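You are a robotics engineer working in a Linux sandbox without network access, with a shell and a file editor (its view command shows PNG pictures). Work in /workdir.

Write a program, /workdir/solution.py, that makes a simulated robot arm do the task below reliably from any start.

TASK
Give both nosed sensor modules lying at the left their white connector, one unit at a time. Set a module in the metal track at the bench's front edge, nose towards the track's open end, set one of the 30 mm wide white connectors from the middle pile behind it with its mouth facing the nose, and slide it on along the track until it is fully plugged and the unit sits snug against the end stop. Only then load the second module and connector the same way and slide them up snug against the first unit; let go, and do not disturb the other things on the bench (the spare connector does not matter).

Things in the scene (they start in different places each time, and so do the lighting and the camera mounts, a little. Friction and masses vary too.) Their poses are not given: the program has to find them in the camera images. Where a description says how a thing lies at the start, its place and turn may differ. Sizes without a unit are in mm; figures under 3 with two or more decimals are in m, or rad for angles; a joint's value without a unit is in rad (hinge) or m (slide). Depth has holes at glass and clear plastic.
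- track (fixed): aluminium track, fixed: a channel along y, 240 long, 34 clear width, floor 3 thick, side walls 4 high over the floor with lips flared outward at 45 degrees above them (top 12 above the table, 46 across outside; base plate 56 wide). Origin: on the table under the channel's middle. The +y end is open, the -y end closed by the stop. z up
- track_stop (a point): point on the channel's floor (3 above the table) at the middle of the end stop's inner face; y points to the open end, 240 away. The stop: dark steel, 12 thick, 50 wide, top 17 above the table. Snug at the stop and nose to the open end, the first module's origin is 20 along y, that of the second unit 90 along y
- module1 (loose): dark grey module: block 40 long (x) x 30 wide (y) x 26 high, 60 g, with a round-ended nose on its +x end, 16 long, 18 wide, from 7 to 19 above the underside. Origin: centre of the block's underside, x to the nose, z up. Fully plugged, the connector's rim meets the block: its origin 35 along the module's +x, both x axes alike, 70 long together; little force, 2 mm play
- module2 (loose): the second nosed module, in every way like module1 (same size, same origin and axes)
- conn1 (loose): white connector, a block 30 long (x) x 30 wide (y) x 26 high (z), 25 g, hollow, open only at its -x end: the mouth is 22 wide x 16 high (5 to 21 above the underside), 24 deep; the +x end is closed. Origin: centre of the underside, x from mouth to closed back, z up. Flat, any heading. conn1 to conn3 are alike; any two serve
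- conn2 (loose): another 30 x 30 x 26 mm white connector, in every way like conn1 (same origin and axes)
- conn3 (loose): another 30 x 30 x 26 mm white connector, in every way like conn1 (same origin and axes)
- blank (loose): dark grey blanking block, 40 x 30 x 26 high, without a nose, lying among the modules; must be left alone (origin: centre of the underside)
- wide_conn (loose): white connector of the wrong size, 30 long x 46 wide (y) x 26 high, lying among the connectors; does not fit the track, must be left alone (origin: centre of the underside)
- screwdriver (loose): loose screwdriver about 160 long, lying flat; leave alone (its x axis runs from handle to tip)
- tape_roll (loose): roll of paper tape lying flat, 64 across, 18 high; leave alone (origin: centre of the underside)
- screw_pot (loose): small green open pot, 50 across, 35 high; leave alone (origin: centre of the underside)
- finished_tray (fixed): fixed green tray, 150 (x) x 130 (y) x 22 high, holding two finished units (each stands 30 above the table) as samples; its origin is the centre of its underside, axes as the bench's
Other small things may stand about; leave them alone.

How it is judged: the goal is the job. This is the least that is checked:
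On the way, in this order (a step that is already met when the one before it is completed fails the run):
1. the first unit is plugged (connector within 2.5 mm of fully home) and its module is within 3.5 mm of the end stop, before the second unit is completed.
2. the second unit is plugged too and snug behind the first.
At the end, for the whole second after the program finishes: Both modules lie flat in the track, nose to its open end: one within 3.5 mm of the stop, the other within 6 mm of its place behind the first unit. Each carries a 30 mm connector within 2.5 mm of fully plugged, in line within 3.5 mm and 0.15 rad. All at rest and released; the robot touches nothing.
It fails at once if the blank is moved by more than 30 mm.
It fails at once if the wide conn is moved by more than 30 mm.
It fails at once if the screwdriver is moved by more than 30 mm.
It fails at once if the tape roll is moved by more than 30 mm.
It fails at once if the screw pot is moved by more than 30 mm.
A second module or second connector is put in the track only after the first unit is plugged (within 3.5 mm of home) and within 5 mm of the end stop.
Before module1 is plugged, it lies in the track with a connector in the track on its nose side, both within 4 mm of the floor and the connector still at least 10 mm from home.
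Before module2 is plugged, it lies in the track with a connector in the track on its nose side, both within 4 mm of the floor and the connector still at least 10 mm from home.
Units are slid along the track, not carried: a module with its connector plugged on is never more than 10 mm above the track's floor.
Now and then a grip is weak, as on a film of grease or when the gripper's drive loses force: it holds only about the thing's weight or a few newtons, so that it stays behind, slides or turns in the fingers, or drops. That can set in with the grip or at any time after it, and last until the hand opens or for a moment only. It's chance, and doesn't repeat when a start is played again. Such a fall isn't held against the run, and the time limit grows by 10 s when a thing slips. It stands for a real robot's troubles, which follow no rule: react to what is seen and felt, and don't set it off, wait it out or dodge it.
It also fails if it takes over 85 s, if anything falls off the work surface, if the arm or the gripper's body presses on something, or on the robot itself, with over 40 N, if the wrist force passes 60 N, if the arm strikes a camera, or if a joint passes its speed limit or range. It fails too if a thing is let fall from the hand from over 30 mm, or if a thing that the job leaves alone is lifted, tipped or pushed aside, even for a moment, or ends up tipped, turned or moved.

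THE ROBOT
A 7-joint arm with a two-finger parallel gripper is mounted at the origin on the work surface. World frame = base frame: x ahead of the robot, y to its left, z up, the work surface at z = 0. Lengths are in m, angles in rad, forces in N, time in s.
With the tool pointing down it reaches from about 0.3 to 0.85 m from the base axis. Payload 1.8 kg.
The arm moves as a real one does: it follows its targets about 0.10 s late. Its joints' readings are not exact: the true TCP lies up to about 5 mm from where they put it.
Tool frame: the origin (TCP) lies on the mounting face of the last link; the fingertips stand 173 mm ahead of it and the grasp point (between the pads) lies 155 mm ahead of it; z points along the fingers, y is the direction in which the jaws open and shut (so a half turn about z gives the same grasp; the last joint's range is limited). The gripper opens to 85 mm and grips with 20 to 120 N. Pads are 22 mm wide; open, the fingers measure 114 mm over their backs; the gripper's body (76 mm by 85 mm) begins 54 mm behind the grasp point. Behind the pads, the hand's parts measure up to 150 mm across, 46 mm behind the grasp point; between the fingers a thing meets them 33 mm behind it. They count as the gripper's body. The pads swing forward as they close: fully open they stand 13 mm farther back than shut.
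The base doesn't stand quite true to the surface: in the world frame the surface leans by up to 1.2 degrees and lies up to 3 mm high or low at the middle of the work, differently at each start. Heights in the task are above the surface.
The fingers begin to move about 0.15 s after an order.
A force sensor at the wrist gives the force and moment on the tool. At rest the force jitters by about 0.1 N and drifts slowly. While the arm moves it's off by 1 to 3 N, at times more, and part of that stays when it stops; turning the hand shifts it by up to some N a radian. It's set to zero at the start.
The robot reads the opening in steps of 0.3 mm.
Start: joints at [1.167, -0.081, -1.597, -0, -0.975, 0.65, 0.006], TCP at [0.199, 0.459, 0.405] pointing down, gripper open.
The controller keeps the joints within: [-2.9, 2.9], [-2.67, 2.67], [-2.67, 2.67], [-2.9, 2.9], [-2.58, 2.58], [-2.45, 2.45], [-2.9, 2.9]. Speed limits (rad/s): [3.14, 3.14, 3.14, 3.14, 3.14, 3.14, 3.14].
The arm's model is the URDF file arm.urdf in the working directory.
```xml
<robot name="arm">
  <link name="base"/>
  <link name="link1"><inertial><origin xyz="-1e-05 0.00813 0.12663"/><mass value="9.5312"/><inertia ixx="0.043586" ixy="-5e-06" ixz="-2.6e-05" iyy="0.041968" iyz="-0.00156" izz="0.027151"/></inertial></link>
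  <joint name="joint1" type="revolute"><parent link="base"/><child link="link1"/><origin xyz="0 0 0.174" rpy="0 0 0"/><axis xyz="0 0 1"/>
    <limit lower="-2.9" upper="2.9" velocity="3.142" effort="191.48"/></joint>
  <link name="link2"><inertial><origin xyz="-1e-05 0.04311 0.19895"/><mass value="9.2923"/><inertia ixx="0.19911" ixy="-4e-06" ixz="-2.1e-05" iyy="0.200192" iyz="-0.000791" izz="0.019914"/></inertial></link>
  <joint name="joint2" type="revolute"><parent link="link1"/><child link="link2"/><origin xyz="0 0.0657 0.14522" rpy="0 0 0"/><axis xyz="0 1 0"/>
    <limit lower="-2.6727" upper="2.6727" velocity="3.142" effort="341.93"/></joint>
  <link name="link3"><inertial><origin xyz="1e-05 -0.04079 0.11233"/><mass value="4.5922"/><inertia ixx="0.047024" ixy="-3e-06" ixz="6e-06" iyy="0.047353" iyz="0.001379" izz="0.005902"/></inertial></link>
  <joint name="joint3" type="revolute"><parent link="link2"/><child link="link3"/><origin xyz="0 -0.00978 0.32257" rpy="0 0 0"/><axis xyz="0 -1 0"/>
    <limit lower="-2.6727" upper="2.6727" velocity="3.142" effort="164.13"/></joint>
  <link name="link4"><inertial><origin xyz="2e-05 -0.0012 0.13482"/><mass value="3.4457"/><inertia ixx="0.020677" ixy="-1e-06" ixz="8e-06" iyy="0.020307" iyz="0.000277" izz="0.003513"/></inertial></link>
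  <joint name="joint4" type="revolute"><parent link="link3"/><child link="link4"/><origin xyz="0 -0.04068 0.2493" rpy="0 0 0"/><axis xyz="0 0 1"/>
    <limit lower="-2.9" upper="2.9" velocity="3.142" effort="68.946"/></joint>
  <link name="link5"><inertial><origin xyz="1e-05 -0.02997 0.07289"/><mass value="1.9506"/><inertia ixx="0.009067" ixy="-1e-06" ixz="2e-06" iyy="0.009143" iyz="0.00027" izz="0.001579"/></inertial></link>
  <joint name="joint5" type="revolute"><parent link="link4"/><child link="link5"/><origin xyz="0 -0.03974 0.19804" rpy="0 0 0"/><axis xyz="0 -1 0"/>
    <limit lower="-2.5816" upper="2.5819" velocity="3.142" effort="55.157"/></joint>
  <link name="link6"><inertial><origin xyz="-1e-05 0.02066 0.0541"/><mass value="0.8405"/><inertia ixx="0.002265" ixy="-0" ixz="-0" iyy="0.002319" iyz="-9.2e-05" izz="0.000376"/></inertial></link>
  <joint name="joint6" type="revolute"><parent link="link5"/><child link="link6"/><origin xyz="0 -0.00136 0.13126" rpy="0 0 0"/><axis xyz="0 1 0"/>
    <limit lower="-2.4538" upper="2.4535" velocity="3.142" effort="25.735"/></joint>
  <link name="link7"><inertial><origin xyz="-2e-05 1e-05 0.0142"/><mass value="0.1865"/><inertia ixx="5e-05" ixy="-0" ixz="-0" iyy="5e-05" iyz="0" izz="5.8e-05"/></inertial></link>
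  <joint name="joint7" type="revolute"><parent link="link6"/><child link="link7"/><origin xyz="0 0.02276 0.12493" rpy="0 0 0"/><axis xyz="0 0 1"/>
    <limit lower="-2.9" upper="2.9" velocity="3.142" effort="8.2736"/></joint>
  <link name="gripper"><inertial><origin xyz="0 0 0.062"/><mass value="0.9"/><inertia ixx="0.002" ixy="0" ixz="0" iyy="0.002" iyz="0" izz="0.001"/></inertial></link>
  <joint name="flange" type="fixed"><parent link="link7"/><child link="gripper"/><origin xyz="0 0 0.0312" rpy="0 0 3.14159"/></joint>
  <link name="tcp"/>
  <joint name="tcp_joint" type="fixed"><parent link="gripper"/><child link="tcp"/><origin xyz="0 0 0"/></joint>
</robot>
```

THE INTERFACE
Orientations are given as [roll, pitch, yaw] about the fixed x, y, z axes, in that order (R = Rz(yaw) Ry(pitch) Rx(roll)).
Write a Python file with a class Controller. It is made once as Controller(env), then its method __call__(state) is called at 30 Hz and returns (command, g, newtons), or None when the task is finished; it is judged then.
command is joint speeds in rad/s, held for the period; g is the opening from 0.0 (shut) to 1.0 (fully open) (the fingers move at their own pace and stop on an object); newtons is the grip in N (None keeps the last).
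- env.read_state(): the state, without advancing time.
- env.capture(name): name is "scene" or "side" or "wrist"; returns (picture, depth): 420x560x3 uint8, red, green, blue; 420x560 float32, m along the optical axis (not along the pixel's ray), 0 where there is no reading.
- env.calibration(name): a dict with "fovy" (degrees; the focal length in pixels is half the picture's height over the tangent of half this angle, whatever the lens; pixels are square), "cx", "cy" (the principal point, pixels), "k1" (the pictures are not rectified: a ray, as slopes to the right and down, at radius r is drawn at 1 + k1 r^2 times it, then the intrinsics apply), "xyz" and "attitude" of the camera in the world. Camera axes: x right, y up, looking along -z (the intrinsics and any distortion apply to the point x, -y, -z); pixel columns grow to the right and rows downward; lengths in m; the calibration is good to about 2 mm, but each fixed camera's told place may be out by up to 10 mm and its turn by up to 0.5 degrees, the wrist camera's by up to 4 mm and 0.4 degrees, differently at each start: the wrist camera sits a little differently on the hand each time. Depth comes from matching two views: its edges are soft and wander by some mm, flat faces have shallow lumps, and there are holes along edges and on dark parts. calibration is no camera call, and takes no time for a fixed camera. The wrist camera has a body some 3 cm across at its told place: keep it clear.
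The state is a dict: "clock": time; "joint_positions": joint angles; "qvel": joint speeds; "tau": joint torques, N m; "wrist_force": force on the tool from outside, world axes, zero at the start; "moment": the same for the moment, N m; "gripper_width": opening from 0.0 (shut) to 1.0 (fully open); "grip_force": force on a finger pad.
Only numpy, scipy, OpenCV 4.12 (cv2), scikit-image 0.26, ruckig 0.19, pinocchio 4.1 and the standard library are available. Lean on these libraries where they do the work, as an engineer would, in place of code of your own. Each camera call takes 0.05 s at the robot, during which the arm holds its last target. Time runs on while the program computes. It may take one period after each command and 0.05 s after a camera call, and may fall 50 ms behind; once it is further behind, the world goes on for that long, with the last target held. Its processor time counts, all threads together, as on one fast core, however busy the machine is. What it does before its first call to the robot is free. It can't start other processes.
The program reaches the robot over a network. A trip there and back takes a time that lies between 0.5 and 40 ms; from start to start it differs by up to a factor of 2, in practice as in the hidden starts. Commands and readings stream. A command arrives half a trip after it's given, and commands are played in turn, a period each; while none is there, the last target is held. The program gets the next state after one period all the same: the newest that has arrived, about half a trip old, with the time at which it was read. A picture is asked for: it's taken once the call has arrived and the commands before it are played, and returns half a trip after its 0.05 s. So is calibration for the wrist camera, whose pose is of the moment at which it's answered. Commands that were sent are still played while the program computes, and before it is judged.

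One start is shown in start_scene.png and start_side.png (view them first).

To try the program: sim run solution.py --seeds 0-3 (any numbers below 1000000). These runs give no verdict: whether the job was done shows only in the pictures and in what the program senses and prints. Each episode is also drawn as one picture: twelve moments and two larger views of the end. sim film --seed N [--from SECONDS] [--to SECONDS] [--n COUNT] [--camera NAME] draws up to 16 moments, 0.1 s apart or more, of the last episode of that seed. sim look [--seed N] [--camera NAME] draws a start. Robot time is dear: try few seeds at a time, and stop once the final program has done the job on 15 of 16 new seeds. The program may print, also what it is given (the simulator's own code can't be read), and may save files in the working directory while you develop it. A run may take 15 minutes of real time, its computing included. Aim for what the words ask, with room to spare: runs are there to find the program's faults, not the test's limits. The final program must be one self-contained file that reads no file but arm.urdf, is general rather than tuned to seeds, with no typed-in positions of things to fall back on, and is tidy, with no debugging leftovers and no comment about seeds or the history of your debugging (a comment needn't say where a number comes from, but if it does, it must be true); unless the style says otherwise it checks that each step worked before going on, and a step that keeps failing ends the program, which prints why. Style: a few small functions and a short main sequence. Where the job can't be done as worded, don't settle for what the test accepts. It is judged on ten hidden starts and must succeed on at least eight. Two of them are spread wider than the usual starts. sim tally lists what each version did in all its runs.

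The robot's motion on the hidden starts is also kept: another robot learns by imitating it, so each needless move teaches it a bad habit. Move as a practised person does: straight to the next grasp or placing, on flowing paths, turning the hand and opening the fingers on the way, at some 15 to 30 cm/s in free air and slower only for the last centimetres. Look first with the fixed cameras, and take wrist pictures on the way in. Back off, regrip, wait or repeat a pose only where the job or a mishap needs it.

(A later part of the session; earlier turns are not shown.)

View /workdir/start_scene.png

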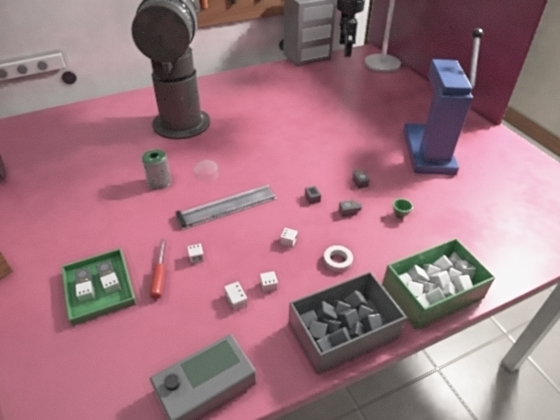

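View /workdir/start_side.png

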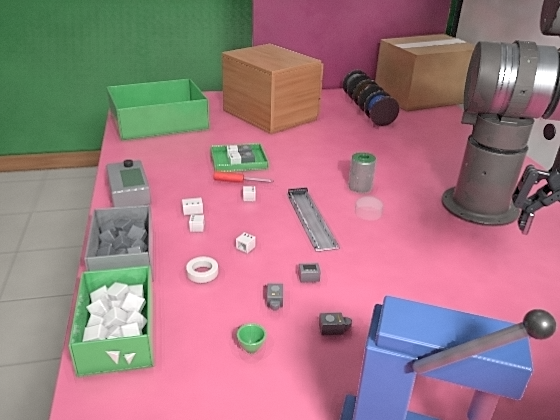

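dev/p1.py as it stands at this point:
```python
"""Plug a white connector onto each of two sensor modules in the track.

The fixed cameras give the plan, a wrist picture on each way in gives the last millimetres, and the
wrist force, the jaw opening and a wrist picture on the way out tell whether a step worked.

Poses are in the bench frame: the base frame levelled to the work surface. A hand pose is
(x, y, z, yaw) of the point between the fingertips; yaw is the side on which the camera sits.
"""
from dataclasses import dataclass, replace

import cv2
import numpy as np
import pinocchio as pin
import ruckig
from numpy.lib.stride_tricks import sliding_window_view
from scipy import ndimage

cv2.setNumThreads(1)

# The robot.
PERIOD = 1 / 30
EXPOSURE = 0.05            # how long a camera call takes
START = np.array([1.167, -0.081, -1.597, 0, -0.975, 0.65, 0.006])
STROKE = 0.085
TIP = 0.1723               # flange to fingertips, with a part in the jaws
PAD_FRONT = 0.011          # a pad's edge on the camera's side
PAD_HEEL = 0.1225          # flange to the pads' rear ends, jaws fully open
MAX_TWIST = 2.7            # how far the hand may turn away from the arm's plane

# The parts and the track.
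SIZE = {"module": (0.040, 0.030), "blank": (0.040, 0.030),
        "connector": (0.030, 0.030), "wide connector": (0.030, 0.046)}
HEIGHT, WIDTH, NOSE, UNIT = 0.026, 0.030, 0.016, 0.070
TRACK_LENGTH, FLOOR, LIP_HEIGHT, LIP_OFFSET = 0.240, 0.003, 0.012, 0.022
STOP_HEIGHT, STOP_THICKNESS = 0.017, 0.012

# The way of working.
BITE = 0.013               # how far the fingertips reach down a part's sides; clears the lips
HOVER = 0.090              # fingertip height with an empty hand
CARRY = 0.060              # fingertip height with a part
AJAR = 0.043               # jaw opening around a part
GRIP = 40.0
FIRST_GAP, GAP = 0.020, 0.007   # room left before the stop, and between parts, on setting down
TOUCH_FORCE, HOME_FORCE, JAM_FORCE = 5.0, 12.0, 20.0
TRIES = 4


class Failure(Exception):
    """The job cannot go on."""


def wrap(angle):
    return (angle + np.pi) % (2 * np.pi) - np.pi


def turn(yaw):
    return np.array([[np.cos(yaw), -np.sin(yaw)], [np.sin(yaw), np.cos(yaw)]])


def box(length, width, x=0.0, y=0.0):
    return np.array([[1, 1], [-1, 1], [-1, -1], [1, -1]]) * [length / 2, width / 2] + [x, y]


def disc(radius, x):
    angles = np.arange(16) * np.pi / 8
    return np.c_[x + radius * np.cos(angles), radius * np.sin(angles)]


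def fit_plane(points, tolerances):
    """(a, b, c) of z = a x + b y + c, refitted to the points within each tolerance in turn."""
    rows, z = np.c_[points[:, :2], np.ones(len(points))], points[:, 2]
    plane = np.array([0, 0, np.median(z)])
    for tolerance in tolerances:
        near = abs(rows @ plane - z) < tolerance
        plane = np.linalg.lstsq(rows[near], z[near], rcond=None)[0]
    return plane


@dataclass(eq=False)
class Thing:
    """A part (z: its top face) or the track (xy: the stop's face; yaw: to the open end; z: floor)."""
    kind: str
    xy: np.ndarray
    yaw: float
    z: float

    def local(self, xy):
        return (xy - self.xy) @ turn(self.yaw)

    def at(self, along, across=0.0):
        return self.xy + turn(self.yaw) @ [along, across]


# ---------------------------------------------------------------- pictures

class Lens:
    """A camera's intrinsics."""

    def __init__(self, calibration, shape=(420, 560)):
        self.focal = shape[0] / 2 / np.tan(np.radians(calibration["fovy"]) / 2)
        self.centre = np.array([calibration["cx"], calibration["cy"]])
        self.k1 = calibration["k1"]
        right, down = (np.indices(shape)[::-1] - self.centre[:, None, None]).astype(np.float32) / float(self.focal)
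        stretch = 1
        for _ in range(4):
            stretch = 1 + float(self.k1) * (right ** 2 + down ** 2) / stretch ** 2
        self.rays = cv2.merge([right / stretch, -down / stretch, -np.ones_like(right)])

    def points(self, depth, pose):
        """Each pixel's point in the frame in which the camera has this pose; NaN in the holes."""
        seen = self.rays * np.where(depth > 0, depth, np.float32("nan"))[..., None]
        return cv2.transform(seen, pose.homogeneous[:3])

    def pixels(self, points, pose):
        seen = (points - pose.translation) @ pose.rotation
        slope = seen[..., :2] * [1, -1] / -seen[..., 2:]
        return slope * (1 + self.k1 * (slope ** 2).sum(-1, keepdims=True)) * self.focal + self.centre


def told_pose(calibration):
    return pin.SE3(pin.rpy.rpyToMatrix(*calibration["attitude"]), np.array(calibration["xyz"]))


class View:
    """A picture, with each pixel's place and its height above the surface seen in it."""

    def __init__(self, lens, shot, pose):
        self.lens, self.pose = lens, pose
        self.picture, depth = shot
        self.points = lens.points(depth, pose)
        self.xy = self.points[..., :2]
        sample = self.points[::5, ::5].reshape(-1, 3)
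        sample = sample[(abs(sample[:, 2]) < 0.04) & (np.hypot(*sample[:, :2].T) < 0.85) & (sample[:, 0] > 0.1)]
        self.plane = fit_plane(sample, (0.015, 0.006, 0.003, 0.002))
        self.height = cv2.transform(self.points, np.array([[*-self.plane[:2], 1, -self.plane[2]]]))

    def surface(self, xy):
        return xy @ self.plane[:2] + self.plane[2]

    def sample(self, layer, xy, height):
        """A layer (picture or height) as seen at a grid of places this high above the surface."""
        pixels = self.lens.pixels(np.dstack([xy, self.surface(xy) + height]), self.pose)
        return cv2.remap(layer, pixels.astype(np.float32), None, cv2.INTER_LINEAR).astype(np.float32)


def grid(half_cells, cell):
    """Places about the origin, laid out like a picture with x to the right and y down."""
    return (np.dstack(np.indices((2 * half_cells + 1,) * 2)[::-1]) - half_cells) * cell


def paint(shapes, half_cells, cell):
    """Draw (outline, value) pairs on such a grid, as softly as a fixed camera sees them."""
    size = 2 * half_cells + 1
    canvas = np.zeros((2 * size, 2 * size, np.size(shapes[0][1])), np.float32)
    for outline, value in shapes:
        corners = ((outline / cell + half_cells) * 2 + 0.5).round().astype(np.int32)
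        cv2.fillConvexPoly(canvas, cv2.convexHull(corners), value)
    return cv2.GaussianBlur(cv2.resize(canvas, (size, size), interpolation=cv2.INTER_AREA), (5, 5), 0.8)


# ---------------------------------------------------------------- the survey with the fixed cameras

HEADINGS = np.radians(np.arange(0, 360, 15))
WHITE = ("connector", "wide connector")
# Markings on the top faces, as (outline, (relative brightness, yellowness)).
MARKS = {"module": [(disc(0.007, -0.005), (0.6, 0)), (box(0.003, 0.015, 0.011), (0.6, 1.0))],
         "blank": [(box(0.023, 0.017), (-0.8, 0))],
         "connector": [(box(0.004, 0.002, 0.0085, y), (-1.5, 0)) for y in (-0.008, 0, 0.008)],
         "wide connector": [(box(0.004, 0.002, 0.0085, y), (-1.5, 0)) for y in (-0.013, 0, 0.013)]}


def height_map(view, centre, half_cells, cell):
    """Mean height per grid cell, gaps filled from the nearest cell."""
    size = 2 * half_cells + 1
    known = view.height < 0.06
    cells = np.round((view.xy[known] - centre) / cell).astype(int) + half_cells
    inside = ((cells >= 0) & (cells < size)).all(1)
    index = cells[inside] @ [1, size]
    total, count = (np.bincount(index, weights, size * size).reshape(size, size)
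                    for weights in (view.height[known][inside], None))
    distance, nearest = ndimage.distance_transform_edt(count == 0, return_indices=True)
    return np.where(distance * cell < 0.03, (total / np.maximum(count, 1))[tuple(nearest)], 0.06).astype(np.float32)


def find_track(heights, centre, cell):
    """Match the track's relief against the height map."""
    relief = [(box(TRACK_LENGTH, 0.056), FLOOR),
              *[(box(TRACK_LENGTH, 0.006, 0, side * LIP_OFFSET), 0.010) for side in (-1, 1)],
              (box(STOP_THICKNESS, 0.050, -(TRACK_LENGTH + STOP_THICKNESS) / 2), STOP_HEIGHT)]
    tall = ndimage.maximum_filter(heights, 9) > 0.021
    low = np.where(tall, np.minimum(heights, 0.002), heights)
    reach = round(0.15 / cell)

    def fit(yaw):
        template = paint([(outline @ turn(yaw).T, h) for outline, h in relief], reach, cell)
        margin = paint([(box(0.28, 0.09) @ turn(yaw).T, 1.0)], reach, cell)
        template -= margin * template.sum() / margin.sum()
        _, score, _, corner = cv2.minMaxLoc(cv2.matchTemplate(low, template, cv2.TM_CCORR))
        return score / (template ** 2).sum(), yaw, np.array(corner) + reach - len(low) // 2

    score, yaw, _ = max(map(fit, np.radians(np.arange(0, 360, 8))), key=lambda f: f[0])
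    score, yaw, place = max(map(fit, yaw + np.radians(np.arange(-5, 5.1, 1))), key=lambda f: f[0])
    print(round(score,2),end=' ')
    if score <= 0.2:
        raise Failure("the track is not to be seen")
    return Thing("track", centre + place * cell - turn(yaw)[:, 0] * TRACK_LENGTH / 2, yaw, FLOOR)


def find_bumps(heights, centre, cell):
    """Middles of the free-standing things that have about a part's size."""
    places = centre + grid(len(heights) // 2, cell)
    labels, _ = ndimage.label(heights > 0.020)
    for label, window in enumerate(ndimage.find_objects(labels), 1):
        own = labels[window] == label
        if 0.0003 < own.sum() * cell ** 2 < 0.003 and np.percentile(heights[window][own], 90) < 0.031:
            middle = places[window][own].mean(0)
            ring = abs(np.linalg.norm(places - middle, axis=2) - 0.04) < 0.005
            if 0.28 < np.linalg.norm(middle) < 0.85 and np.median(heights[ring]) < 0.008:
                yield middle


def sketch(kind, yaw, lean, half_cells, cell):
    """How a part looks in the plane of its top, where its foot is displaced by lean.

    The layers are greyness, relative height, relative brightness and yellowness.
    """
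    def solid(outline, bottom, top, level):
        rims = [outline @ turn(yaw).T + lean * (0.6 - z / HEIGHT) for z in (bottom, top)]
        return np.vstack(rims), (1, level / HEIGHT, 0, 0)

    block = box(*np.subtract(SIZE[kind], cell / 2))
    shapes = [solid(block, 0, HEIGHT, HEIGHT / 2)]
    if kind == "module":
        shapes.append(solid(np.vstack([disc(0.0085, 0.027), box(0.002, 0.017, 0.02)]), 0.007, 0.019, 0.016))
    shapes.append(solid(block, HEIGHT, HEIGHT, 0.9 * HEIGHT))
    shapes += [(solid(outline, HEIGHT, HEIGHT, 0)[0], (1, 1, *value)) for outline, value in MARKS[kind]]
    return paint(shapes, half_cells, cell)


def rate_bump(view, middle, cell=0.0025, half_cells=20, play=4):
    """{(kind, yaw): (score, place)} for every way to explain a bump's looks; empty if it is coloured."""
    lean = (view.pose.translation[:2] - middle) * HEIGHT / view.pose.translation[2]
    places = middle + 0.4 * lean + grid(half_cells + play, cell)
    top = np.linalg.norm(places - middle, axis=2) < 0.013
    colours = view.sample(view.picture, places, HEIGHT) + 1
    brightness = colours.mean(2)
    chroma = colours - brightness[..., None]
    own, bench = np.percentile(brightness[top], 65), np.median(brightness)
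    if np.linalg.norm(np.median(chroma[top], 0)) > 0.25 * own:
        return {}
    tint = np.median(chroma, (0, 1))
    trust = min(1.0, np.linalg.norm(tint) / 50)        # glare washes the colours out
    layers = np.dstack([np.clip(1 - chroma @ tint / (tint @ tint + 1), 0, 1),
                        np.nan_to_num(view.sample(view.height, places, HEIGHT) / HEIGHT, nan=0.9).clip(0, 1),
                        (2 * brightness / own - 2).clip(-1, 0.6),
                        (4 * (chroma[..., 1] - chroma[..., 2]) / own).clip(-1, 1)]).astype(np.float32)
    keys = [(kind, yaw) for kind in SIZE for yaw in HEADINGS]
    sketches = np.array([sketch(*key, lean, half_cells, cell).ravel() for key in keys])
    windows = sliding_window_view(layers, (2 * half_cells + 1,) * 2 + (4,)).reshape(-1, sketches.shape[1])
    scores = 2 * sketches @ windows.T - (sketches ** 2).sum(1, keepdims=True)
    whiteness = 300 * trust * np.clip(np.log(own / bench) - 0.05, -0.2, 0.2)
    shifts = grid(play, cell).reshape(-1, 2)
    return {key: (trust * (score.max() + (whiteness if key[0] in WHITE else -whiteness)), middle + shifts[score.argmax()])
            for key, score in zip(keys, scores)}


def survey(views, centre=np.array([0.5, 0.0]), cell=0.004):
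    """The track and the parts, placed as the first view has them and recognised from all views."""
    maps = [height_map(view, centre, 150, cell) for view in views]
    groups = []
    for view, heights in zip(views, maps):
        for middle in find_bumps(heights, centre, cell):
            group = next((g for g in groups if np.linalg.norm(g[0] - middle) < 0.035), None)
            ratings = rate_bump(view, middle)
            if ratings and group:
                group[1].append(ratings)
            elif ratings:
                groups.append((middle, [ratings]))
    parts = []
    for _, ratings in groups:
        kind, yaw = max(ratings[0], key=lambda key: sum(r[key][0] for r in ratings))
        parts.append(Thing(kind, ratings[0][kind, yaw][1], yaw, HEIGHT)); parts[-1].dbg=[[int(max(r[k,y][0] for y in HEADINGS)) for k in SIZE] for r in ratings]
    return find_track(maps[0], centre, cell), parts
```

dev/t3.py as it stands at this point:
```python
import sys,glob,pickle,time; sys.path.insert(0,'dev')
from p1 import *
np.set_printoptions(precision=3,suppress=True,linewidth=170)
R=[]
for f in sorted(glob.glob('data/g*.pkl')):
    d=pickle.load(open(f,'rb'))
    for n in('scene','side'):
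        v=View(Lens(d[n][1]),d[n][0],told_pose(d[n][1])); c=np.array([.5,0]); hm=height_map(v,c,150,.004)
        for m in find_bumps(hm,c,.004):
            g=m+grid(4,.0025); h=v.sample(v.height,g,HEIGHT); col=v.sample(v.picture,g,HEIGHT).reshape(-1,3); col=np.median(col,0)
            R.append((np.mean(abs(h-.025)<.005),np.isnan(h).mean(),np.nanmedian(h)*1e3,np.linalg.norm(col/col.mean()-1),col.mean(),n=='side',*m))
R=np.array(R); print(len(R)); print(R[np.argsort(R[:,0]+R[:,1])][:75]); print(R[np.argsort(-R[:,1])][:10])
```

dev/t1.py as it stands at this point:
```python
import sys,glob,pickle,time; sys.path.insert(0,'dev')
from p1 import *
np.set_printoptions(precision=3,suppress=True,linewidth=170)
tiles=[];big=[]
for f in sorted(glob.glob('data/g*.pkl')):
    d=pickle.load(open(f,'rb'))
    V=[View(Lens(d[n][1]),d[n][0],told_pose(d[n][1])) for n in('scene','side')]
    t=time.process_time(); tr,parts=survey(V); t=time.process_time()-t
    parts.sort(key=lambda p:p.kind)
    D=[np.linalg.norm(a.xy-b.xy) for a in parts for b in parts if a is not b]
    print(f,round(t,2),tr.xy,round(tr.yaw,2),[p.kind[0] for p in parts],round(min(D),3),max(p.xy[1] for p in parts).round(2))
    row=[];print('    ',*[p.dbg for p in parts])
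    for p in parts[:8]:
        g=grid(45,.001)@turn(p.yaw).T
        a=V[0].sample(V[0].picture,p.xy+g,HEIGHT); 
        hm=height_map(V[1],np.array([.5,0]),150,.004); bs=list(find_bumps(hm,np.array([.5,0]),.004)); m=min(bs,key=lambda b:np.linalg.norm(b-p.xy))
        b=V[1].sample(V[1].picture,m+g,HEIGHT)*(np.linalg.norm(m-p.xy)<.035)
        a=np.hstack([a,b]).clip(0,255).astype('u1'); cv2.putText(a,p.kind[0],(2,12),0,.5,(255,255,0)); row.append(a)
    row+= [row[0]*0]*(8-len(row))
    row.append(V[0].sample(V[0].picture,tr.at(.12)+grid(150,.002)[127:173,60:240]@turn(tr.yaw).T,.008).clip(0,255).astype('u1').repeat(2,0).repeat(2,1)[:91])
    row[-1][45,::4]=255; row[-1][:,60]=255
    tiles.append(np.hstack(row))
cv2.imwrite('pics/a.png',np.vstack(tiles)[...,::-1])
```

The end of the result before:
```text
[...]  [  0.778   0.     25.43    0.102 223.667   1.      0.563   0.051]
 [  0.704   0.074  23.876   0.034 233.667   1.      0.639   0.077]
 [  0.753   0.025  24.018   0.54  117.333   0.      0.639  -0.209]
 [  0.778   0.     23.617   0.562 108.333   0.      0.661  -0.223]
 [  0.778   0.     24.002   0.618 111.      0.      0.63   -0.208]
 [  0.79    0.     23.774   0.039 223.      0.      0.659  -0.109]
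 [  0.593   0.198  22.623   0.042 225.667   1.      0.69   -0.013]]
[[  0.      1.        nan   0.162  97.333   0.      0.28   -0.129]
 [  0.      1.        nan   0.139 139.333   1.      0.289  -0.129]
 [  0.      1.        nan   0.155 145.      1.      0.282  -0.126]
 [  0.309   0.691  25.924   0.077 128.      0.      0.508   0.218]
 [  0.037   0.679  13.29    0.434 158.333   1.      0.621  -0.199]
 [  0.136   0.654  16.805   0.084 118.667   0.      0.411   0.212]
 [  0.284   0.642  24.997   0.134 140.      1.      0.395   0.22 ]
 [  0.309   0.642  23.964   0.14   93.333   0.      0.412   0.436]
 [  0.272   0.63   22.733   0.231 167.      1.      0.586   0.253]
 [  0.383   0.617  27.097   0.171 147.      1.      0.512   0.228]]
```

```bash
cd /workdir; python - <<'E'
s=open('dev/p1.py').read()
def rep(a,b,new):
    global s
    i=s.index(a); j=s.index(b,i); s=s[:i]+new+s[j:]
s=s.replace("np.minimum(heights, 0.002), heights)","np.minimum(heights, 0.002), heights).clip(-0.002)")
s=s.replace("distance * cell < 0.03","distance * cell < 0.02")
rep('    places = centre + grid(len','def sketch','''    places = (centre + grid(len(heights) // 2, cell)).astype(np.float32)
    labels, _ = ndimage.label(heights > 0.019)
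    for label, window in enumerate(ndimage.find_objects(labels), 1):
        own = labels[window] == label
        middle, sides, _ = cv2.minAreaRect(places[window][own])
        if own.sum() * cell ** 2 > 0.0003 and max(sides) < 0.065 and 0.28 < np.linalg.norm(middle) < 0.85:
            middle = places[window][own].mean(0)
            ring = abs(np.linalg.norm(places - middle, axis=2) - 0.04) < 0.005
            if np.percentile(heights[window][own], 90) < 0.032 and np.median(heights[ring]) < 0.008:
                global SIDES; SIDES=sides
                yield middle


''')
open('dev/p1.py','w').write(s)
t=open('dev/t3.py').read()
t=t.replace('from p1 import *','from p1 import *\nimport p1').replace("n=='side',*m","n=='side',*m,min(p1.SIDES)*1e3,(col[1]-(col[0]+col[2])/2)/col.mean()").replace("print(R[np.argsort(R[:,0]+R[:,1])][:75]); print(R[np.argsort(-R[:,1])][:10])","R=R[R[:,3]<.3]; print(R[np.argsort(-R[:,8])][:30]); print(R[np.argsort(-R[:,9])][:20])")
open('dev/t3.py','w').write(t)
E
OMP_NUM_THREADS=1 python dev/t3.py 2>/dev/null
```

```text
256
[[  0.753   0.     26.763   0.185  86.      0.      0.645   0.382  48.083   0.122]
 [  0.716   0.099  26.983   0.221  65.667   0.      0.588   0.393  48.083   0.259]
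 [  0.568   0.111  28.055   0.15   84.      0.      0.595   0.418  48.      0.125]
 [  0.716   0.     27.52    0.264  85.      0.      0.607   0.402  45.255   0.318]
 [  0.691   0.185  25.424   0.06  226.      1.      0.687  -0.154  44.721  -0.046]
 [  0.802   0.086  27.341   0.204  66.      0.      0.591   0.387  44.717   0.205]
 [  0.84    0.012  27.131   0.183  92.667   0.      0.608   0.391  44.715  -0.011]
 [  0.765   0.074  27.013   0.197 151.333   1.      0.576   0.306  44.272   0.116]
 [  0.691   0.025  28.308   0.184  71.333   0.      0.57    0.339  44.      0.161]
 [  0.852   0.037  26.812   0.235  69.667   0.      0.609   0.359  44.      0.266]
 [  0.728   0.21   27.922   0.04  231.      1.      0.609   0.035  44.     -0.006]
 [  0.877   0.037  26.398   0.287  81.      0.      0.493   0.454  44.      0.352]
 [  0.765   0.074  27.865   0.298 101.333   0.      0.614   0.351  44.      0.365]
 [  0.667   0.198  25.744   0.089 215.333   1.      0.608  -0.077  43.93   -0.058]
 [  0.741   0.148  27.897   0.27   60.667   0.      0.585   0.39   43.218   0.305]
 [  0.741   0.     24.147   0.056 219.      1.      0.676  -0.119  41.742  -0.041]
 [  0.728   0.123  27.861   0.279 144.667   1.      0.622   0.351  40.      0.335]
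 [  0.691   0.     24.828   0.056 235.333   1.      0.674  -0.128  40.     -0.04 ]
 [  0.395   0.605  27.432   0.105 147.667   0.      0.582   0.27   39.938  -0.088]
 [  0.765   0.     24.333   0.042 236.      1.      0.703  -0.022  39.355  -0.019]
 [  0.519   0.432  25.167   0.111 143.      0.      0.503   0.282  39.212  -0.073]
 [  0.802   0.148  26.413   0.051 226.667   1.      0.67    0.03   38.923  -0.024]
 [  0.395   0.605  26.898   0.169 147.      1.      0.512   0.228  38.806  -0.133]
 [  0.877   0.     26.582   0.027 231.      1.      0.71   -0.099  36.8    -0.019]
 [  0.321   0.617  24.956   0.083 143.333   1.      0.596   0.261  36.77   -0.056]
 [  0.753   0.173  26.018   0.047 231.333   1.      0.599  -0.083  36.61   -0.015]
 [  0.802   0.037  25.938   0.071  80.      1.      0.47    0.22   36.     -0.075]
 [  0.42    0.469  25.346   0.136 143.333   1.      0.584   0.265  36.     -0.108]
 [  0.889   0.025  26.145   0.083  96.667   0.      0.502   0.219  36.     -0.072]
 [  0.654   0.136  29.174   0.067 232.333   1.      0.561  -0.046  36.     -0.041]]
[[  0.765   0.074  27.865   0.298 101.333   0.      0.614   0.351  44.      0.365]
 [  0.877   0.037  26.398   0.287  81.      0.      0.493   0.454  44.      0.352]
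 [  0.728   0.123  27.861   0.279 144.667   1.      0.622   0.351  40.      0.335]
 [  0.716   0.     27.52    0.264  85.      0.      0.607   0.402  45.255   0.318]
 [  0.741   0.148  27.897   0.27   60.667   0.      0.585   0.39   43.218   0.305]
 [  0.852   0.037  26.812   0.235  69.667   0.      0.609   0.359  44.      0.266]
 [  0.716   0.099  26.983   0.221  65.667   0.      0.588   0.393  48.083   0.259]
 [  0.802   0.086  27.341   0.204  66.      0.      0.591   0.387  44.717   0.205]
 [  0.691   0.025  28.308   0.184  71.333   0.      0.57    0.339  44.      0.161]
 [  0.568   0.111  28.055   0.15   84.      0.      0.595   0.418  48.      0.125]
 [  0.753   0.     26.763   0.185  86.      0.      0.645   0.382  48.083   0.122]
 [  0.765   0.074  27.013   0.197 151.333   1.      0.576   0.306  44.272   0.116]
 [  0.741   0.049  24.091   0.022 221.      0.      0.603  -0.071  27.196   0.014]
 [  0.864   0.     25.25    0.025 235.667   0.      0.608   0.048  28.622   0.008]
 [  0.827   0.086  25.025   0.023 223.      0.      0.675  -0.036  28.      0.007]
 [  0.864   0.     25.385   0.023 223.      0.      0.682  -0.119  24.      0.007]
 [  0.802   0.049  25.641   0.024 235.333   0.      0.686  -0.004  23.255   0.004]
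 [  0.926   0.049  27.954   0.036 218.667   0.      0.56   -0.091  34.168   0.002]
 [  0.741   0.012  23.225   0.029 221.667   0.      0.597   0.106  26.833   0.002]
 [  0.84    0.     24.094   0.016 222.667   0.      0.699  -0.015  23.815   0.002]]
```

```bash
cd /workdir; python - <<'E'
s=open('dev/p1.py').read()
def rep(a,b,new):
    global s
    i=s.index(a); j=s.index(b,i) if b else len(s); s=s[:i]+new+s[j:]
s=s.replace("                global SIDES; SIDES=sides\n","").replace("    print(round(score,2),end=' ')\n","")
s=s.replace("if own.sum() * cell ** 2 > 0.0003 and max(sides) < 0.065 and 0.28 < np.linalg.norm(middle) < 0.85:","if own.sum() * cell ** 2 > 0.0003 and min(sides) < 0.042 and max(sides) < 0.065 and 0.3 < np.hypot(*middle) < 0.85:")
s=s.replace('''    if np.linalg.norm(np.median(chroma[top], 0)) > 0.25 * own:
''','''    red, green, _ = np.median(chroma[top], 0) / own
    if red > 0.25 or green > 0.05 or np.isnan(heights[top]).mean() > 0.9:
''').replace('''    brightness = colours.mean(2)
''','''    heights = view.sample(view.height, places, HEIGHT)
    brightness = colours.mean(2)
''').replace("np.nan_to_num(view.sample(view.height, places, HEIGHT) / HEIGHT","np.nan_to_num(heights / HEIGHT").replace("empty if it is coloured","empty if it is no part")
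rep('@dataclass','    def local','''@dataclass(eq=False)
class Thing:
    """A part (xy: middle of its top) or the track (xy: the stop's face; yaw: towards the open end)."""
    kind: str
    xy: np.ndarray
    yaw: float
    top: float = HEIGHT    # above the surface
    doubt: float = 0.0     # from 0 (seen by the wrist camera) to about 1 and more (a poor guess)

''')
s=s.replace("TRACK_LENGTH / 2, yaw, FLOOR)","TRACK_LENGTH / 2, yaw)")
rep('def survey',None,'''def guess_parts(views, maps):
    """Every bump as a module and as a connector, each with the doubt that the views leave."""
    bumps = []
    for view, heights in zip(views, maps):
        for middle in find_bumps(heights):
            ratings = rate_bump(view, middle)
            same = [seen for place, seen in bumps if np.linalg.norm(place - middle) < 0.035]
            if ratings and same:
                same[0].append(ratings)
            elif ratings:
                bumps.append((middle, [ratings]))
    for _, seen in bumps:
        total = {key: sum(ratings[key][0] for ratings in seen) for key in seen[0]}
        for kind in ("module", "connector"):
            best = max((key for key in total if key[0] == kind), key=total.get)
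            lead = total[best] - max(score for key, score in total.items() if key[0] != kind)
            yield Thing(kind, seen[0][best][1], best[1], doubt=0.1 + np.logaddexp(0, -lead / 15))


# ---------------------------------------------------------------- measuring with the wrist camera

def mount_error(points):
    """How far the open pads appear from where they are, given the camera's points in the tool frame."""
    x, y, z = points[(abs(points[..., 0]) < 0.02) & (abs(points[..., 2] - 0.135) < 0.025)].T
    middle = abs(z - 0.141) < 0.010
    dy = np.mean([np.median(y[middle & (abs(x) < 0.005) & (abs(y - side * STROKE / 2) < 0.006)]) for side in (-1, 1)])
    edge = abs(abs(y - dy) - STROKE / 2 - 0.003) < 0.0015
    dx = np.median(x[middle & edge]) - PAD_FRONT
    dz = np.median(z[edge & (abs(x - dx - 0.005) < 0.004) & (abs(z - PAD_HEEL) < 0.007)]) - PAD_HEEL
    return np.array([dx, dy, dz])


def grow(mask, pixels):
    return cv2.dilate(mask.astype(np.uint8), np.ones((2 * pixels + 1,) * 2, np.uint8)) > 0


def identify(view, block, sides):
    """Name a block after its top's sides, its nose or its markings, and give it its heading."""
    turned = [replace(block, yaw=block.yaw + quarter * np.pi / 2) for quarter in range(4)]

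    def patch(layer, thing, x, half_width, height):
        spots = np.dstack(np.meshgrid(x + np.linspace(-0.002, 0.002, 5), np.linspace(-half_width, half_width, 15)))
        return view.sample(layer, thing.xy + spots @ turn(thing.yaw).T, height)

    def nose(thing):
        level = block.top - 0.007
        return np.mean(abs(patch(view.height, thing, 0.029, 0.004, level) - level) < 0.004)

    def dots(thing):
        return patch(view.picture, thing, 0.0085, 0.010, block.top).mean(2).std()

    if abs(sides - SIZE["connector"]).max() < 0.0045:
        return replace(max(turned, key=dots), kind="connector")
    lengthwise = max(turned[int(sides[1] > sides[0])::2], key=nose)
    if abs(np.sort(sides)[::-1] - SIZE["module"]).max() < 0.0045 and nose(lengthwise) > 0.4:
        return replace(lengthwise, kind="module")
    return block


def find_blocks(view, ignore):
    """The block-like things in full view, except where ignore(xy) holds."""
    raised = ((view.height > 0.0235) & (view.height < 0.055)).astype(np.uint8)
    raised[raised > 0] = ~ignore(view.xy[raised > 0])
    for operation, size in ((cv2.MORPH_CLOSE, 3), (cv2.MORPH_OPEN, 5)):
        raised = cv2.morphologyEx(raised, operation, np.ones((size, size), np.uint8))
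    hidden = grow(np.pad(view.height[1:-1, 1:-1] > 0.06, 1, constant_values=True), 4)
    labels, _ = ndimage.label(raised)
    for label, window in enumerate(ndimage.find_objects(labels), 1):
        own = (labels[window] == label) & np.isfinite(view.height[window])
        if own.sum() < 300 or (own & hidden[window]).sum() > 12:
            continue
        points = np.c_[view.xy[window][own], view.height[window][own]]
        plane = fit_plane(points, (0.005, 0.002, 0.001))
        face = points[abs(points[:, :2] @ plane[:2] + plane[2] - points[:, 2]) < 0.0015]
        middle, sides, angle = cv2.minAreaRect(face[:, :2] * 1000)
        middle = np.array(middle) / 1000
        block = Thing("other", middle, np.radians(angle), middle @ plane[:2] + plane[2])
        yield identify(view, block, np.array(sides) / 1000)


def refine_track(view, track):
    """The track's line from its lips, and its place along that line if the stop is in clear view."""
    clear = ~grow(view.height > 0.020, 4)
    along, across = track.local(view.xy[clear & (abs(view.height - 0.0105) < 0.003)]).T
    inside = (along > 0.012) & (along < TRACK_LENGTH - 0.01) & (abs(across) < 0.05)
    along, across = along[inside], across[inside]
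    shifts = np.arange(-0.02, 0.02, 0.001)
    support = [min(np.sum(abs(across - shift - side * LIP_OFFSET) < 0.003) for side in (-1, 1)) for shift in shifts]
    if max(support) < 30:
        return track
    shift, slope = shifts[np.argmax(support)], 0.0
    for _ in range(3):
        off = across - shift - slope * along
        lip = abs(abs(off) - LIP_OFFSET) < 0.004
        rows = np.c_[np.ones(lip.sum()), along[lip], np.sign(off[lip])]
        stiffness = [0, 0.015 * np.sqrt(lip.sum()), 0]      # a short stretch says little about the turn
        shift, slope, _ = np.linalg.lstsq(np.vstack([rows, stiffness]), np.r_[across[lip], 0], rcond=None)[0]
    track = replace(track, xy=track.at(0, shift), yaw=track.yaw + slope)
    along, across = track.local(view.xy[clear & (abs(view.height - STOP_HEIGHT) < 0.002)]).T
    stop = along[(abs(across) < 0.015) & (abs(along) < 0.035)]
    if len(stop) > 100 and np.ptp(np.percentile(stop, [3, 97])) > 0.75 * STOP_THICKNESS:
        track = replace(track, xy=track.at(np.mean(np.percentile(stop, [3, 97])) + STOP_THICKNESS / 2))
    return track


def row_end(view, track):
    """How far from the stop the blocks that lie flat in the track reach, noses not counted."""
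    level = (abs(view.height - FLOOR - HEIGHT) < 0.002).astype(np.uint8)
    along, across = track.local(view.xy[cv2.medianBlur(level, 5) & level > 0]).T
    along = along[(abs(across) < 0.010) & (along > 0) & (along < TRACK_LENGTH)]
    return np.sort(along)[-12] if len(along) > 200 else 0.0


def measure_grasp(view, flange):
    """(offset along the tool's x, reach below the fingertips, tilt) of the part in the jaws, or None."""
    x, y, z = cv2.transform(view.points[::2, ::2], flange.inverse().homogeneous[:3]).reshape(-1, 3).T
    between = (abs(y) < 0.010) & (abs(x) < 0.045) & (abs(z - TIP + 0.007) < 0.025)
    profile = np.c_[x[between], z[between] - TIP]
    if len(profile) < 150:
        return None

    def top_face(tilt):
        along, down = (profile @ turn(tilt)).T
        counts, edges = np.histogram(down, np.arange(-0.06, 0.06, 0.0005))
        level = edges[np.convolve(counts, [1, 1, 1], "same").argmax()] + 0.00025
        face = abs(down - level) < 0.00075
        return face.sum(), tilt, along[face], np.median(down[face])

    _, tilt, along, level = max(map(top_face, np.radians(np.arange(-40, 41, 2))), key=lambda f: f[0])
    ends = np.percentile(along, [1, 99])
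    underside = np.c_[ends, [level + HEIGHT] * 2] @ turn(tilt).T
    return underside[:, 0].mean(), underside[:, 1].max(), tilt


# ---------------------------------------------------------------- the arm

class Arm:
    """Kinematics, and a hand path made of straight strokes that overlap into one flowing motion."""

    def __init__(self):
        self.model = pin.buildModelFromUrdf("arm.urdf")
        self.data = self.model.createData()
        self.frame = self.model.getFrameId("tcp")
        self.joints = START.copy()
        self.strokes = []
        self.level(pin.SE3.Identity())

    def level(self, bench):
        """Work in this frame from now on; the hand comes square to it during its next move."""
        self.bench = bench
        self.goal = self.hand(self.joints)
        self.slant = pin.log3(self.flange(self.joints).rotation @ pin.rpy.rpyToMatrix(np.pi, 0, self.goal[3]).T)

    def flange(self, joints):
        pin.framesForwardKinematics(self.model, self.data, joints)
        return self.bench.actInv(self.data.oMf[self.frame])

    def hand(self, joints):
        flange = self.flange(joints)
        yaw = joints[0] + wrap(np.arctan2(flange.rotation[1, 0], flange.rotation[0, 0]) - joints[0])
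        return np.r_[flange.act(np.array([0, 0, TIP])), yaw]

    def move(self, xy=None, z=None, yaw=None, speed=0.28):
        """Add a stroke that takes the goal there."""
        goal = np.r_[self.goal[:2] if xy is None else xy, self.goal[2] if z is None else z,
                     self.goal[3] if yaw is None else yaw]
        delta, self.goal = goal - self.goal, goal
        length, angle = np.linalg.norm(delta[:3]) + 1e-4, abs(delta[3]) + 1e-4
        request, profile = ruckig.InputParameter(1), ruckig.Trajectory(1)
        request.current_position, request.target_position = [0.0], [1.0]
        request.max_velocity = [min(speed / length, 1.8 / angle)]
        request.max_acceleration = [min(1.0 / length, 7.0 / angle)]
        request.max_jerk = [min(8.0 / length, 50.0 / angle)]
        ruckig.Ruckig(1).calculate(request, profile)
        self.strokes.append((delta, profile, 0.0))

    def time_left(self):
        return max((profile.duration - time for _, profile, time in self.strokes), default=0.0)

    def target(self):
        return self.goal - sum(delta * (1 - profile.at_time(time)[0][0]) for delta, profile, time in self.strokes)

    def halt(self):
        self.goal, self.strokes = self.target(), []

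    def step(self, pace=1.0):
        """Joint speeds for the next period. The spare freedom keeps the wrist's two bends in proportion."""
        self.strokes = [(delta, profile, time + pace * PERIOD) for delta, profile, time in self.strokes
                        if time + pace * PERIOD < profile.duration]
        self.slant *= 0.9
        target = self.target()
        rotation = pin.exp3(self.slant) @ pin.rpy.rpyToMatrix(np.pi, 0, target[3])
        wanted = pin.SE3(rotation, target[:3] - TIP * rotation[:, 2])
        bends, joints = np.array([0, 0, 0, 0, 1, 1.5, 0]), self.joints
        for _ in range(3):
            error = np.r_[pin.log6(self.flange(joints).actInv(wanted)).vector, bends @ (START - joints)]
            rows = np.vstack([pin.computeFrameJacobian(self.model, self.data, joints, self.frame), bends])
            joints = joints + np.linalg.solve(rows.T @ rows + 1e-6 * np.eye(7), rows.T @ error)
        speeds = (joints - self.joints) / PERIOD
        speeds /= max(1.0, abs(speeds).max() / 2.7)
        self.joints = self.joints + speeds * PERIOD
        return speeds


# ---------------------------------------------------------------- the job

class Controller:
    def __init__(self, env):
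        self.env, self.arm = env, Arm()
        self.opening, self.holding = STROKE, False
        self.filled = 0.0          # how far from the stop the track is taken up
        self.steps = self.job()

    def __call__(self, state):
        self.state = state
        try:
            return next(self.steps, None)
        except Failure as reason:
            print(f"Stopped: {reason}.")
            return None

    def job(self):
        self.look_around()
        for number in (1, 2):
            yield from self.load_module()
            yield from self.plug_connector(home=number * UNIT)
            print(f"Unit {number} is plugged and snug.")
        yield from self.wait()

    def load_module(self):
        """Set a module in the track, a little short of its place."""
        end = self.filled + (GAP if self.filled else FIRST_GAP) + SIZE["module"][0]
        for _ in range(TRIES):
            yield from self.bring("module", end - SIZE["module"][0] / 2)
            seen = yield from self.let_go()
            if -0.006 < seen - end < 0.02:
                self.filled = seen + NOSE
                return
            self.note_lost("module")
        raise Failure("the module does not come to lie flat in the track")

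    def plug_connector(self, home):
        """Set a connector behind the module and slide it on until its back is at home."""
        half = SIZE["connector"][0] / 2
        offset = yield from self.bring("connector", self.filled + GAP + half)
        for _ in range(TRIES):
            firm = offset is not None and (yield from self.slide(home - half - offset))
            seen = yield from self.let_go()
            if firm and seen - home < 0.0025:
                self.filled = home
                return
            print(f"The connector lies {1000 * (seen - home):.0f} mm from home; taking it again.")
            if seen > home - 0.005:
                offset = yield from self.regrip(seen - half)
            else:
                self.note_lost("connector")
                offset = yield from self.bring("connector", self.filled + GAP + half)
        raise Failure("the connector does not go home")

    def bring(self, kind, along):
        """Fetch a part and stand it on the track's floor, still held; fetch it again if it slips away."""
        for _ in range(TRIES):
            try:
                yaw = yield from self.pick(kind)
                return (yield from self.set_down(along, yaw))
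            except Slipped:
                print(f"The {kind} slipped from the hand.")
                self.holding, self.opening = False, AJAR
                self.note_lost(kind)
                for pace in np.linspace(1, 0, 9)[1:-1]:
                    yield from self.tick(pace)
                self.arm.halt()
        raise Failure(f"the {kind} keeps slipping from the hand")

    def pick(self, kind):
        """Grasp a part and start lifting it; returns the hand's yaw that will line it up with the track."""
        part = yield from self.approach(kind)
        _, yaw, track_yaw = self.plan_turns(part)
        self.parts.remove(part)
        self.last_held = part
        self.arm.move(part.xy, yaw=yaw)
        yield from self.wait(0.45)
        lowest = LIP_HEIGHT + 0.003 if self.over_track(part.xy, 0.06) and part.top > HEIGHT + 0.002 else 0.0
        yield from self.grasp(max(part.top - BITE, lowest))
        self.holding = True
        self.arm.move(z=self.view.surface(part.xy) + max(CARRY, part.top + 0.025))
        yield from self.wait(0.25)
        return track_yaw

    def approach(self, kind):
        """Fly to the handiest part of this kind and return it as the wrist camera measures it."""
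        for _ in range(2 * TRIES):
            guess = min(self.candidates(kind), key=lambda part: self.plan_turns(part)[0] + 3 * part.doubt)
            yaw = self.plan_turns(guess)[1]
            if self.arm.goal[2] < self.view.surface(self.arm.goal[:2]) + CARRY - 0.005:
                self.arm.move(z=self.view.surface(self.arm.goal[:2]) + HOVER)
                yield from self.wait(0.25)
            self.arm.move(guess.xy - LOOK_AHEAD * turn(yaw)[:, 0], self.view.surface(guess.xy) + HOVER, yaw)
            yield from self.wait(0.05)
            self.look()
            found = self.update_parts(guess)
            if found:
                return found
        raise Failure(f"no {kind} can be found that lies the right way up")

    def grasp(self, height):
        self.arm.move(z=self.view.surface(self.arm.goal[:2]) + height, speed=0.2)
        yield from self.wait()
        self.opening = 0.0
        for _ in range(24):
            yield from self.tick()
            if self.state["grip_force"] > GRIP / 2:
                break

    def set_down(self, along, yaw):
        """Stand the held part in the track. Returns its offset along the track from the hand, None if askew."""
        place = self.track.at(along)
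        self.arm.move(place, self.view.surface(place) + CARRY, yaw)
        yield from self.wait(0.05)
        grasp = measure_grasp(*self.look())
        if grasp is None:
            raise Slipped
        ahead, below, tilt = grasp
        self.track = refine_track(self.view, self.track)
        yaw += wrap(2 * (self.track.yaw - yaw)) / 2
        offset = ahead * np.cos(yaw - self.track.yaw)
        floor = self.view.surface(place) + FLOOR + below
        self.arm.move(self.track.at(along - offset), yaw=yaw)
        yield from self.wait(0.25)
        self.arm.move(z=floor + 0.003, speed=0.15)
        yield from self.wait(0.1)
        self.holding = False
        yield from self.press(np.array([0, 0, -1.0]), 0.0045, TOUCH_FORCE)
        return offset if abs(tilt) < 0.06 else None

    def regrip(self, along):
        self.arm.move(self.track.at(along))
        yield from self.wait(0.45)
        yield from self.grasp(FLOOR + HEIGHT - BITE)
        return 0.0

    def slide(self, along):
        """Slide the hand towards the stop; True if it meets a firm resistance."""
        self.arm.move(self.track.at(along + 0.004), z=self.arm.goal[2] + 0.0005, speed=0.06)
        return (yield from self.press(np.r_[-turn(self.track.yaw)[:, 0], 0], 0.008, HOME_FORCE))

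    def press(self, direction, reach, limit):
        """Finish the strokes, creep on for up to reach, and stop at the limit force; True if it was met."""
        zero = self.force()
        while reach > 0:
            force = self.force() - zero
            pressure = -force @ direction
            if pressure > limit:
                self.arm.halt()
                self.arm.goal[:3] += direction * ((self.hand() - self.arm.goal)[:3] @ direction)
                return True
            aside = force + pressure * direction
            self.arm.goal[:3] += GIVE * PERIOD * (aside - aside.clip(-3, 3))
            if self.arm.time_left() < 0.12:
                self.arm.goal[:3] += direction * CREEP * PERIOD
                reach -= CREEP * PERIOD
            yield from self.tick()
        return False

    def let_go(self):
        """Open, rise, and return how far from the stop the row in the track now reaches."""
        self.opening = AJAR
        for _ in range(30):
            yield from self.tick()
            if self.state["gripper_width"] * STROKE > WIDTH + 0.002:
                break
        else:
            raise Failure("the fingers do not open")
        self.arm.move(z=self.view.surface(self.arm.goal[:2]) + HOVER)
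        yield from self.wait(0.1)
        self.look()
        self.track = refine_track(self.view, self.track)
        return row_end(self.view, self.track)

    # What is known of the bench.

    def look_around(self):
        """Level the bench frame, correct the wrist camera's mount, and survey the bench."""
        shots = {name: (self.env.capture(name), self.env.calibration(name)) for name in ("scene", "side", "wrist")}
        flange = self.arm.flange(self.env.read_state()["joint_positions"])
        self.lenses = {name: Lens(calibration) for name, (_, calibration) in shots.items()}
        self.mount = flange.actInv(told_pose(shots["wrist"][1]))
        self.mount.translation -= mount_error(self.lenses["wrist"].points(shots["wrist"][0][1], self.mount))
        poses = {name: told_pose(calibration) for name, (_, calibration) in shots.items()} | {"wrist": flange * self.mount}
        a, b, c = np.mean([View(self.lenses[name], shots[name][0], poses[name]).plane for name in shots], 0)
        self.arm.level(pin.SE3(pin.exp3(np.array([b, -a, 0])), np.array([0, 0, c])))
        self.poses = {name: self.arm.bench.actInv(pose) for name, pose in poses.items()}
        *views, self.view = (View(self.lenses[name], shots[name][0], self.poses[name]) for name in shots)
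        maps = [height_map(view) for view in views]
        self.track, self.parts = find_track(maps[0]), list(guess_parts(views, maps))
        self.tall = tall_things(views, self.arm.goal[:2])
        self.scene_error = self.lost = None

    def survey_again(self):
        views = [View(self.lenses[name], self.env.capture(name), self.poses[name]) for name in ("scene", "side")]
        for guess in guess_parts(views, [height_map(view) for view in views]):
            guess.xy = guess.xy - (0 if self.scene_error is None else self.scene_error)
            if not self.in_row(guess.xy) and all(np.linalg.norm(guess.xy - part.xy) > 0.025
                                                 for part in self.parts if not part.doubt):
                self.parts.append(guess)

    def candidates(self, kind):
        if self.lost:
            return [self.lost]
        if not any(part.kind == kind and part.doubt < 3 for part in self.parts):
            self.survey_again()
        parts = [part for part in self.parts if part.kind == kind]
        if not parts:
            raise Failure(f"no {kind} is left that lies the right way up")
        return parts

    def update_parts(self, guess):
        """Replace guesses by what the wrist picture shows; returns the part that was guessed, if it is there."""
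        blocks = list(find_blocks(self.view, self.in_row))
        reach = 0.09 if guess is self.lost else 0.035
        near = [block for block in blocks if block.kind == guess.kind and np.linalg.norm(block.xy - guess.xy) < reach]
        found = min(near, key=lambda block: np.linalg.norm(block.xy - guess.xy), default=None)
        if found and self.scene_error is None:
            self.scene_error = guess.xy - found.xy
            for thing in [self.track, *(part for part in self.parts if part.doubt)]:
                thing.xy = thing.xy - self.scene_error
        self.parts = blocks + [part for part in self.parts if part is not guess
                               and all(np.linalg.norm(part.xy - block.xy) > 0.025 for block in blocks)]
        if self.lost and not found:
            self.survey_again()
        self.lost = None
        return found

    def note_lost(self, kind):
        hand = self.hand()
        self.lost = Thing(kind, hand[:2], hand[3], doubt=1.0)

    def over_track(self, xy, half_width):
        along, across = self.track.local(xy).T
        return (along > -0.02) & (along < TRACK_LENGTH + 0.02) & (abs(across) < half_width)

    def in_row(self, xy):
        return self.over_track(xy, 0.025) & (self.track.local(xy).T[0] < self.filled + 0.001 - 1.0 * (not self.filled))

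    def plan_turns(self, part):
        """(seconds or their worth, yaw to grasp with, yaw to set down with) for the best way to take a part."""
        start, options = self.arm.goal, []
        middle = self.track.at(self.filled + 0.04)
        for yaw in wrap(part.yaw) + np.pi * np.arange(-2, 3):
            for track_yaw in yaw + wrap(self.track.yaw - part.yaw) + 2 * np.pi * np.arange(-1, 2):
                if all(abs(a - np.arctan2(xy[1], xy[0])) < MAX_TWIST for a, xy in ((yaw, part.xy), (track_yaw, middle))):
                    travel = np.linalg.norm(part.xy - start[:2]) + np.linalg.norm(part.xy - middle)
                    room = self.tall.query(part.xy + self.mount.translation[0] * turn(yaw)[:, 0])[0]
                    cost = travel / 0.28 + (abs(yaw - start[3]) + abs(track_yaw - yaw)) / 3 + 200 * max(0, 0.05 - room)
                    options.append((cost, yaw, track_yaw))
        return min(options)

    # Sensing and passing time.

    def look(self):
        """Take a wrist picture; the joints at its moment are interpolated from the states around it."""
        before = self.env.read_state()
        shot = self.env.capture("wrist")
        after = self.env.read_state()
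        joints = CubicHermiteSpline(*([state[key] for state in (before, after)] for key in ("clock", "joint_positions", "qvel")))
        flange = self.arm.flange(joints(max(before["clock"], after["clock"] - EXPOSURE)))
        self.view = View(self.lenses["wrist"], shot, flange * self.mount)
        return self.view, flange

    def hand(self):
        return self.arm.hand(self.state["joint_positions"])

    def force(self):
        return self.state["wrist_force"] @ self.arm.bench.rotation

    def tick(self, pace=1.0):
        yield self.arm.step(pace), self.opening / STROKE, GRIP
        if self.holding and self.state["gripper_width"] * STROKE < WIDTH - 0.007:
            raise Slipped

    def wait(self, lead=0.0):
        """Follow the strokes until at most lead seconds of them are left."""
        while self.arm.time_left() > lead:
            yield from self.tick()
''')
s=s.replace('''def wrap(angle)''','''class Slipped(Exception):
    """The part has left the hand."""


def wrap(angle)''')
s=s.replace("TOUCH_FORCE, HOME_FORCE, JAM_FORCE = 5.0, 12.0, 20.0","""LOOK_AHEAD = 0.012         # a part is pictured this far ahead of the fingers, so they don't hide it
TOUCH_FORCE, HOME_FORCE = 4.0, 12.0
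CREEP = 0.015              # speed when about to touch
GIVE = 0.0003              # speed per newton at which the hand yields sideways""")
s=s.replace("from scipy import ndimage\n","from scipy import ndimage\nfrom scipy.interpolate import CubicHermiteSpline\nfrom scipy.spatial import KDTree\n")
s=s.replace('HEADINGS = np','MAP_CENTRE, MAP_HALF, MAP_CELL = np.array([0.5, 0.0]), 150, 0.004\nHEADINGS = np')
s=s.replace("height_map(view, centre, half_cells, cell)","height_map(view, centre=MAP_CENTRE, half_cells=MAP_HALF, cell=MAP_CELL)").replace("(heights, centre, cell):","(heights, centre=MAP_CENTRE, cell=MAP_CELL):")
s=s.replace('''def find_track(''','''def tall_things(views, hand):
    """Where things other than the robot stand high enough to meet the wrist camera."""
    xy = np.vstack([view.xy[(view.height > 0.12) & (view.height < 0.27)] for view in views])
    cells, counts = np.unique(np.round(xy * 100).astype(int) @ [1, 1j], return_counts=True)
    xy = np.c_[cells.real, cells.imag][counts >= 5] / 100
    return KDTree(xy[np.linalg.norm(xy - hand, axis=1) > 0.1])


def find_track(''')
open('solution.py','w').write(s)
E
cat > dev/tail.py <<'E'


import pickle as _pk, time as _tm
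_C=Controller
class Controller(_C):
    def __init__(s,env):
        super().__init__(env); s.L=[]; s.V=[]
    def P(s,*a): print(f"[{s.state['clock']:.2f}]",*[np.round(x,2) if isinstance(x,(float,np.floating,np.ndarray)) else x for x in a])
    def __call__(s,st):
        try: r=super().__call__(st)
        except Exception:
            import traceback; traceback.print_exc(); r=None
        g=s.steps; names=[]
        while g is not None and getattr(g,'gi_frame',None): names.append(g.gi_code.co_name); g=g.gi_yieldfrom
        s.L.append((st['clock'],s.hand(),s.arm.target(),s.force(),st['gripper_width']*85,st['grip_force'],'/'.join(names[1:-1])))
        if r is None:
            k=int(s.env.calibration('scene')['xyz'][0]*1e7)%100000; print('id',k)
            _pk.dump(dict(L=s.L,V=s.V,cal=s.env.calibration('wrist')),open(f'data/r{k}.pkl','wb'))
        return r
    def look(s):
        cap=s.env.capture
        v,f=super().look(); d=((v.points-v.pose.translation.astype('f4'))@-v.pose.rotation[:,2].astype('f4'))
        s.V.append((s.state['clock'],v.picture,d,v.pose.homogeneous,f.homogeneous,(s.track.xy,s.track.yaw))); return v,f
    def update_parts(s,g):
        xy=g.xy.copy(); f=super().update_parts(g)
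        s.P('look',g.kind,'doubt',float(g.doubt),*(('off',(f.xy-xy)*1e3,np.degrees(wrap(f.yaw-g.yaw)),'top',f.top*1e3) if f else ('NOT FOUND',))); return f
    def press(s,d,reach,limit):
        g=s.arm.goal.copy(); r=yield from super().press(d,reach,limit)
        s.P('press',r,'past',(s.hand()-g)[:3]@d*1e3,'lat',s.track.local(s.hand()[:2])[1]*1e3); return r
    def let_go(s):
        a=s.track.local(s.hand()[:2])[0]; r=yield from super().let_go(); s.P('row',r*1e3,'hand',a*1e3,'cam',int(np.sign(np.cos(s.hand()[3]-s.track.yaw)))); return r
_rt,_mg=refine_track,measure_grasp
def refine_track(v,t):
    r=_rt(v,t); print('    track',np.round(t.local(r.xy)*1e3,1),round(np.degrees(r.yaw-t.yaw),2),'NONE' if r is t else ''); return r
def measure_grasp(v,f):
    r=_mg(v,f); print('    grasp',r and np.round(np.array(r)*[1e3,1e3,57.3],1)); return r
E
cat > dev/go.sh <<'E'
cd /workdir; cat solution.py dev/tail.py > dev/dbg.py; sim run dev/dbg.py --seeds $1
E
cat > dev/t1.py <<'E'
import sys,glob,pickle,time; sys.path.insert(0,'.')
from solution import *
np.set_printoptions(precision=3,suppress=True,linewidth=170)
class Env:
    def __init__(s,d): s.d=d
    def capture(s,n): return s.d[n][0]
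    def calibration(s,n): return s.d[n][1]
    def read_state(s): return s.d['state']
E=[]
for f in sorted(glob.glob('data/g*.pkl')):
    c=Controller(Env(pickle.load(open(f,'rb'))))
    t=time.process_time(); c.look_around(); t=time.process_time()-t
    E.append(np.array([.0763,.00045,.0314])-c.mount.translation)
    print(f,round(t,2),c.track.xy,round(c.track.yaw,2),E[-1]*1e3,*[np.sort([p.doubt for p in c.parts if p.kind==k])[:n].round(1) for k,n in(('module',3),('connector',4))],min(c.tall.query(p.xy)[0] for p in c.parts).round(2))
print(np.mean(E,0)*1e3,np.std(E,0)*1e3)
E
OMP_NUM_THREADS=1 python dev/t1.py
```

```text
Traceback (most recent call last):
  File "/workdir/dev/t1.py", line 14, in <module>
    print(f,round(t,2),c.track.xy,round(c.track.yaw,2),E[-1]*1e3,*[np.sort([p.doubt for p in c.parts if p.kind==k])[:n].round(1) for k,n in(('module',3),('connector',4))],min(c.tall.query(p.xy)[0] for p in c.parts).round(2))
                                                                                                                                                                           ^^^^^^^^^^^^^^^^^^^^^^^^^^^^^^^^^^^^^^^^^^^^^^^^^
AttributeError: 'float' object has no attribute 'round'
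```

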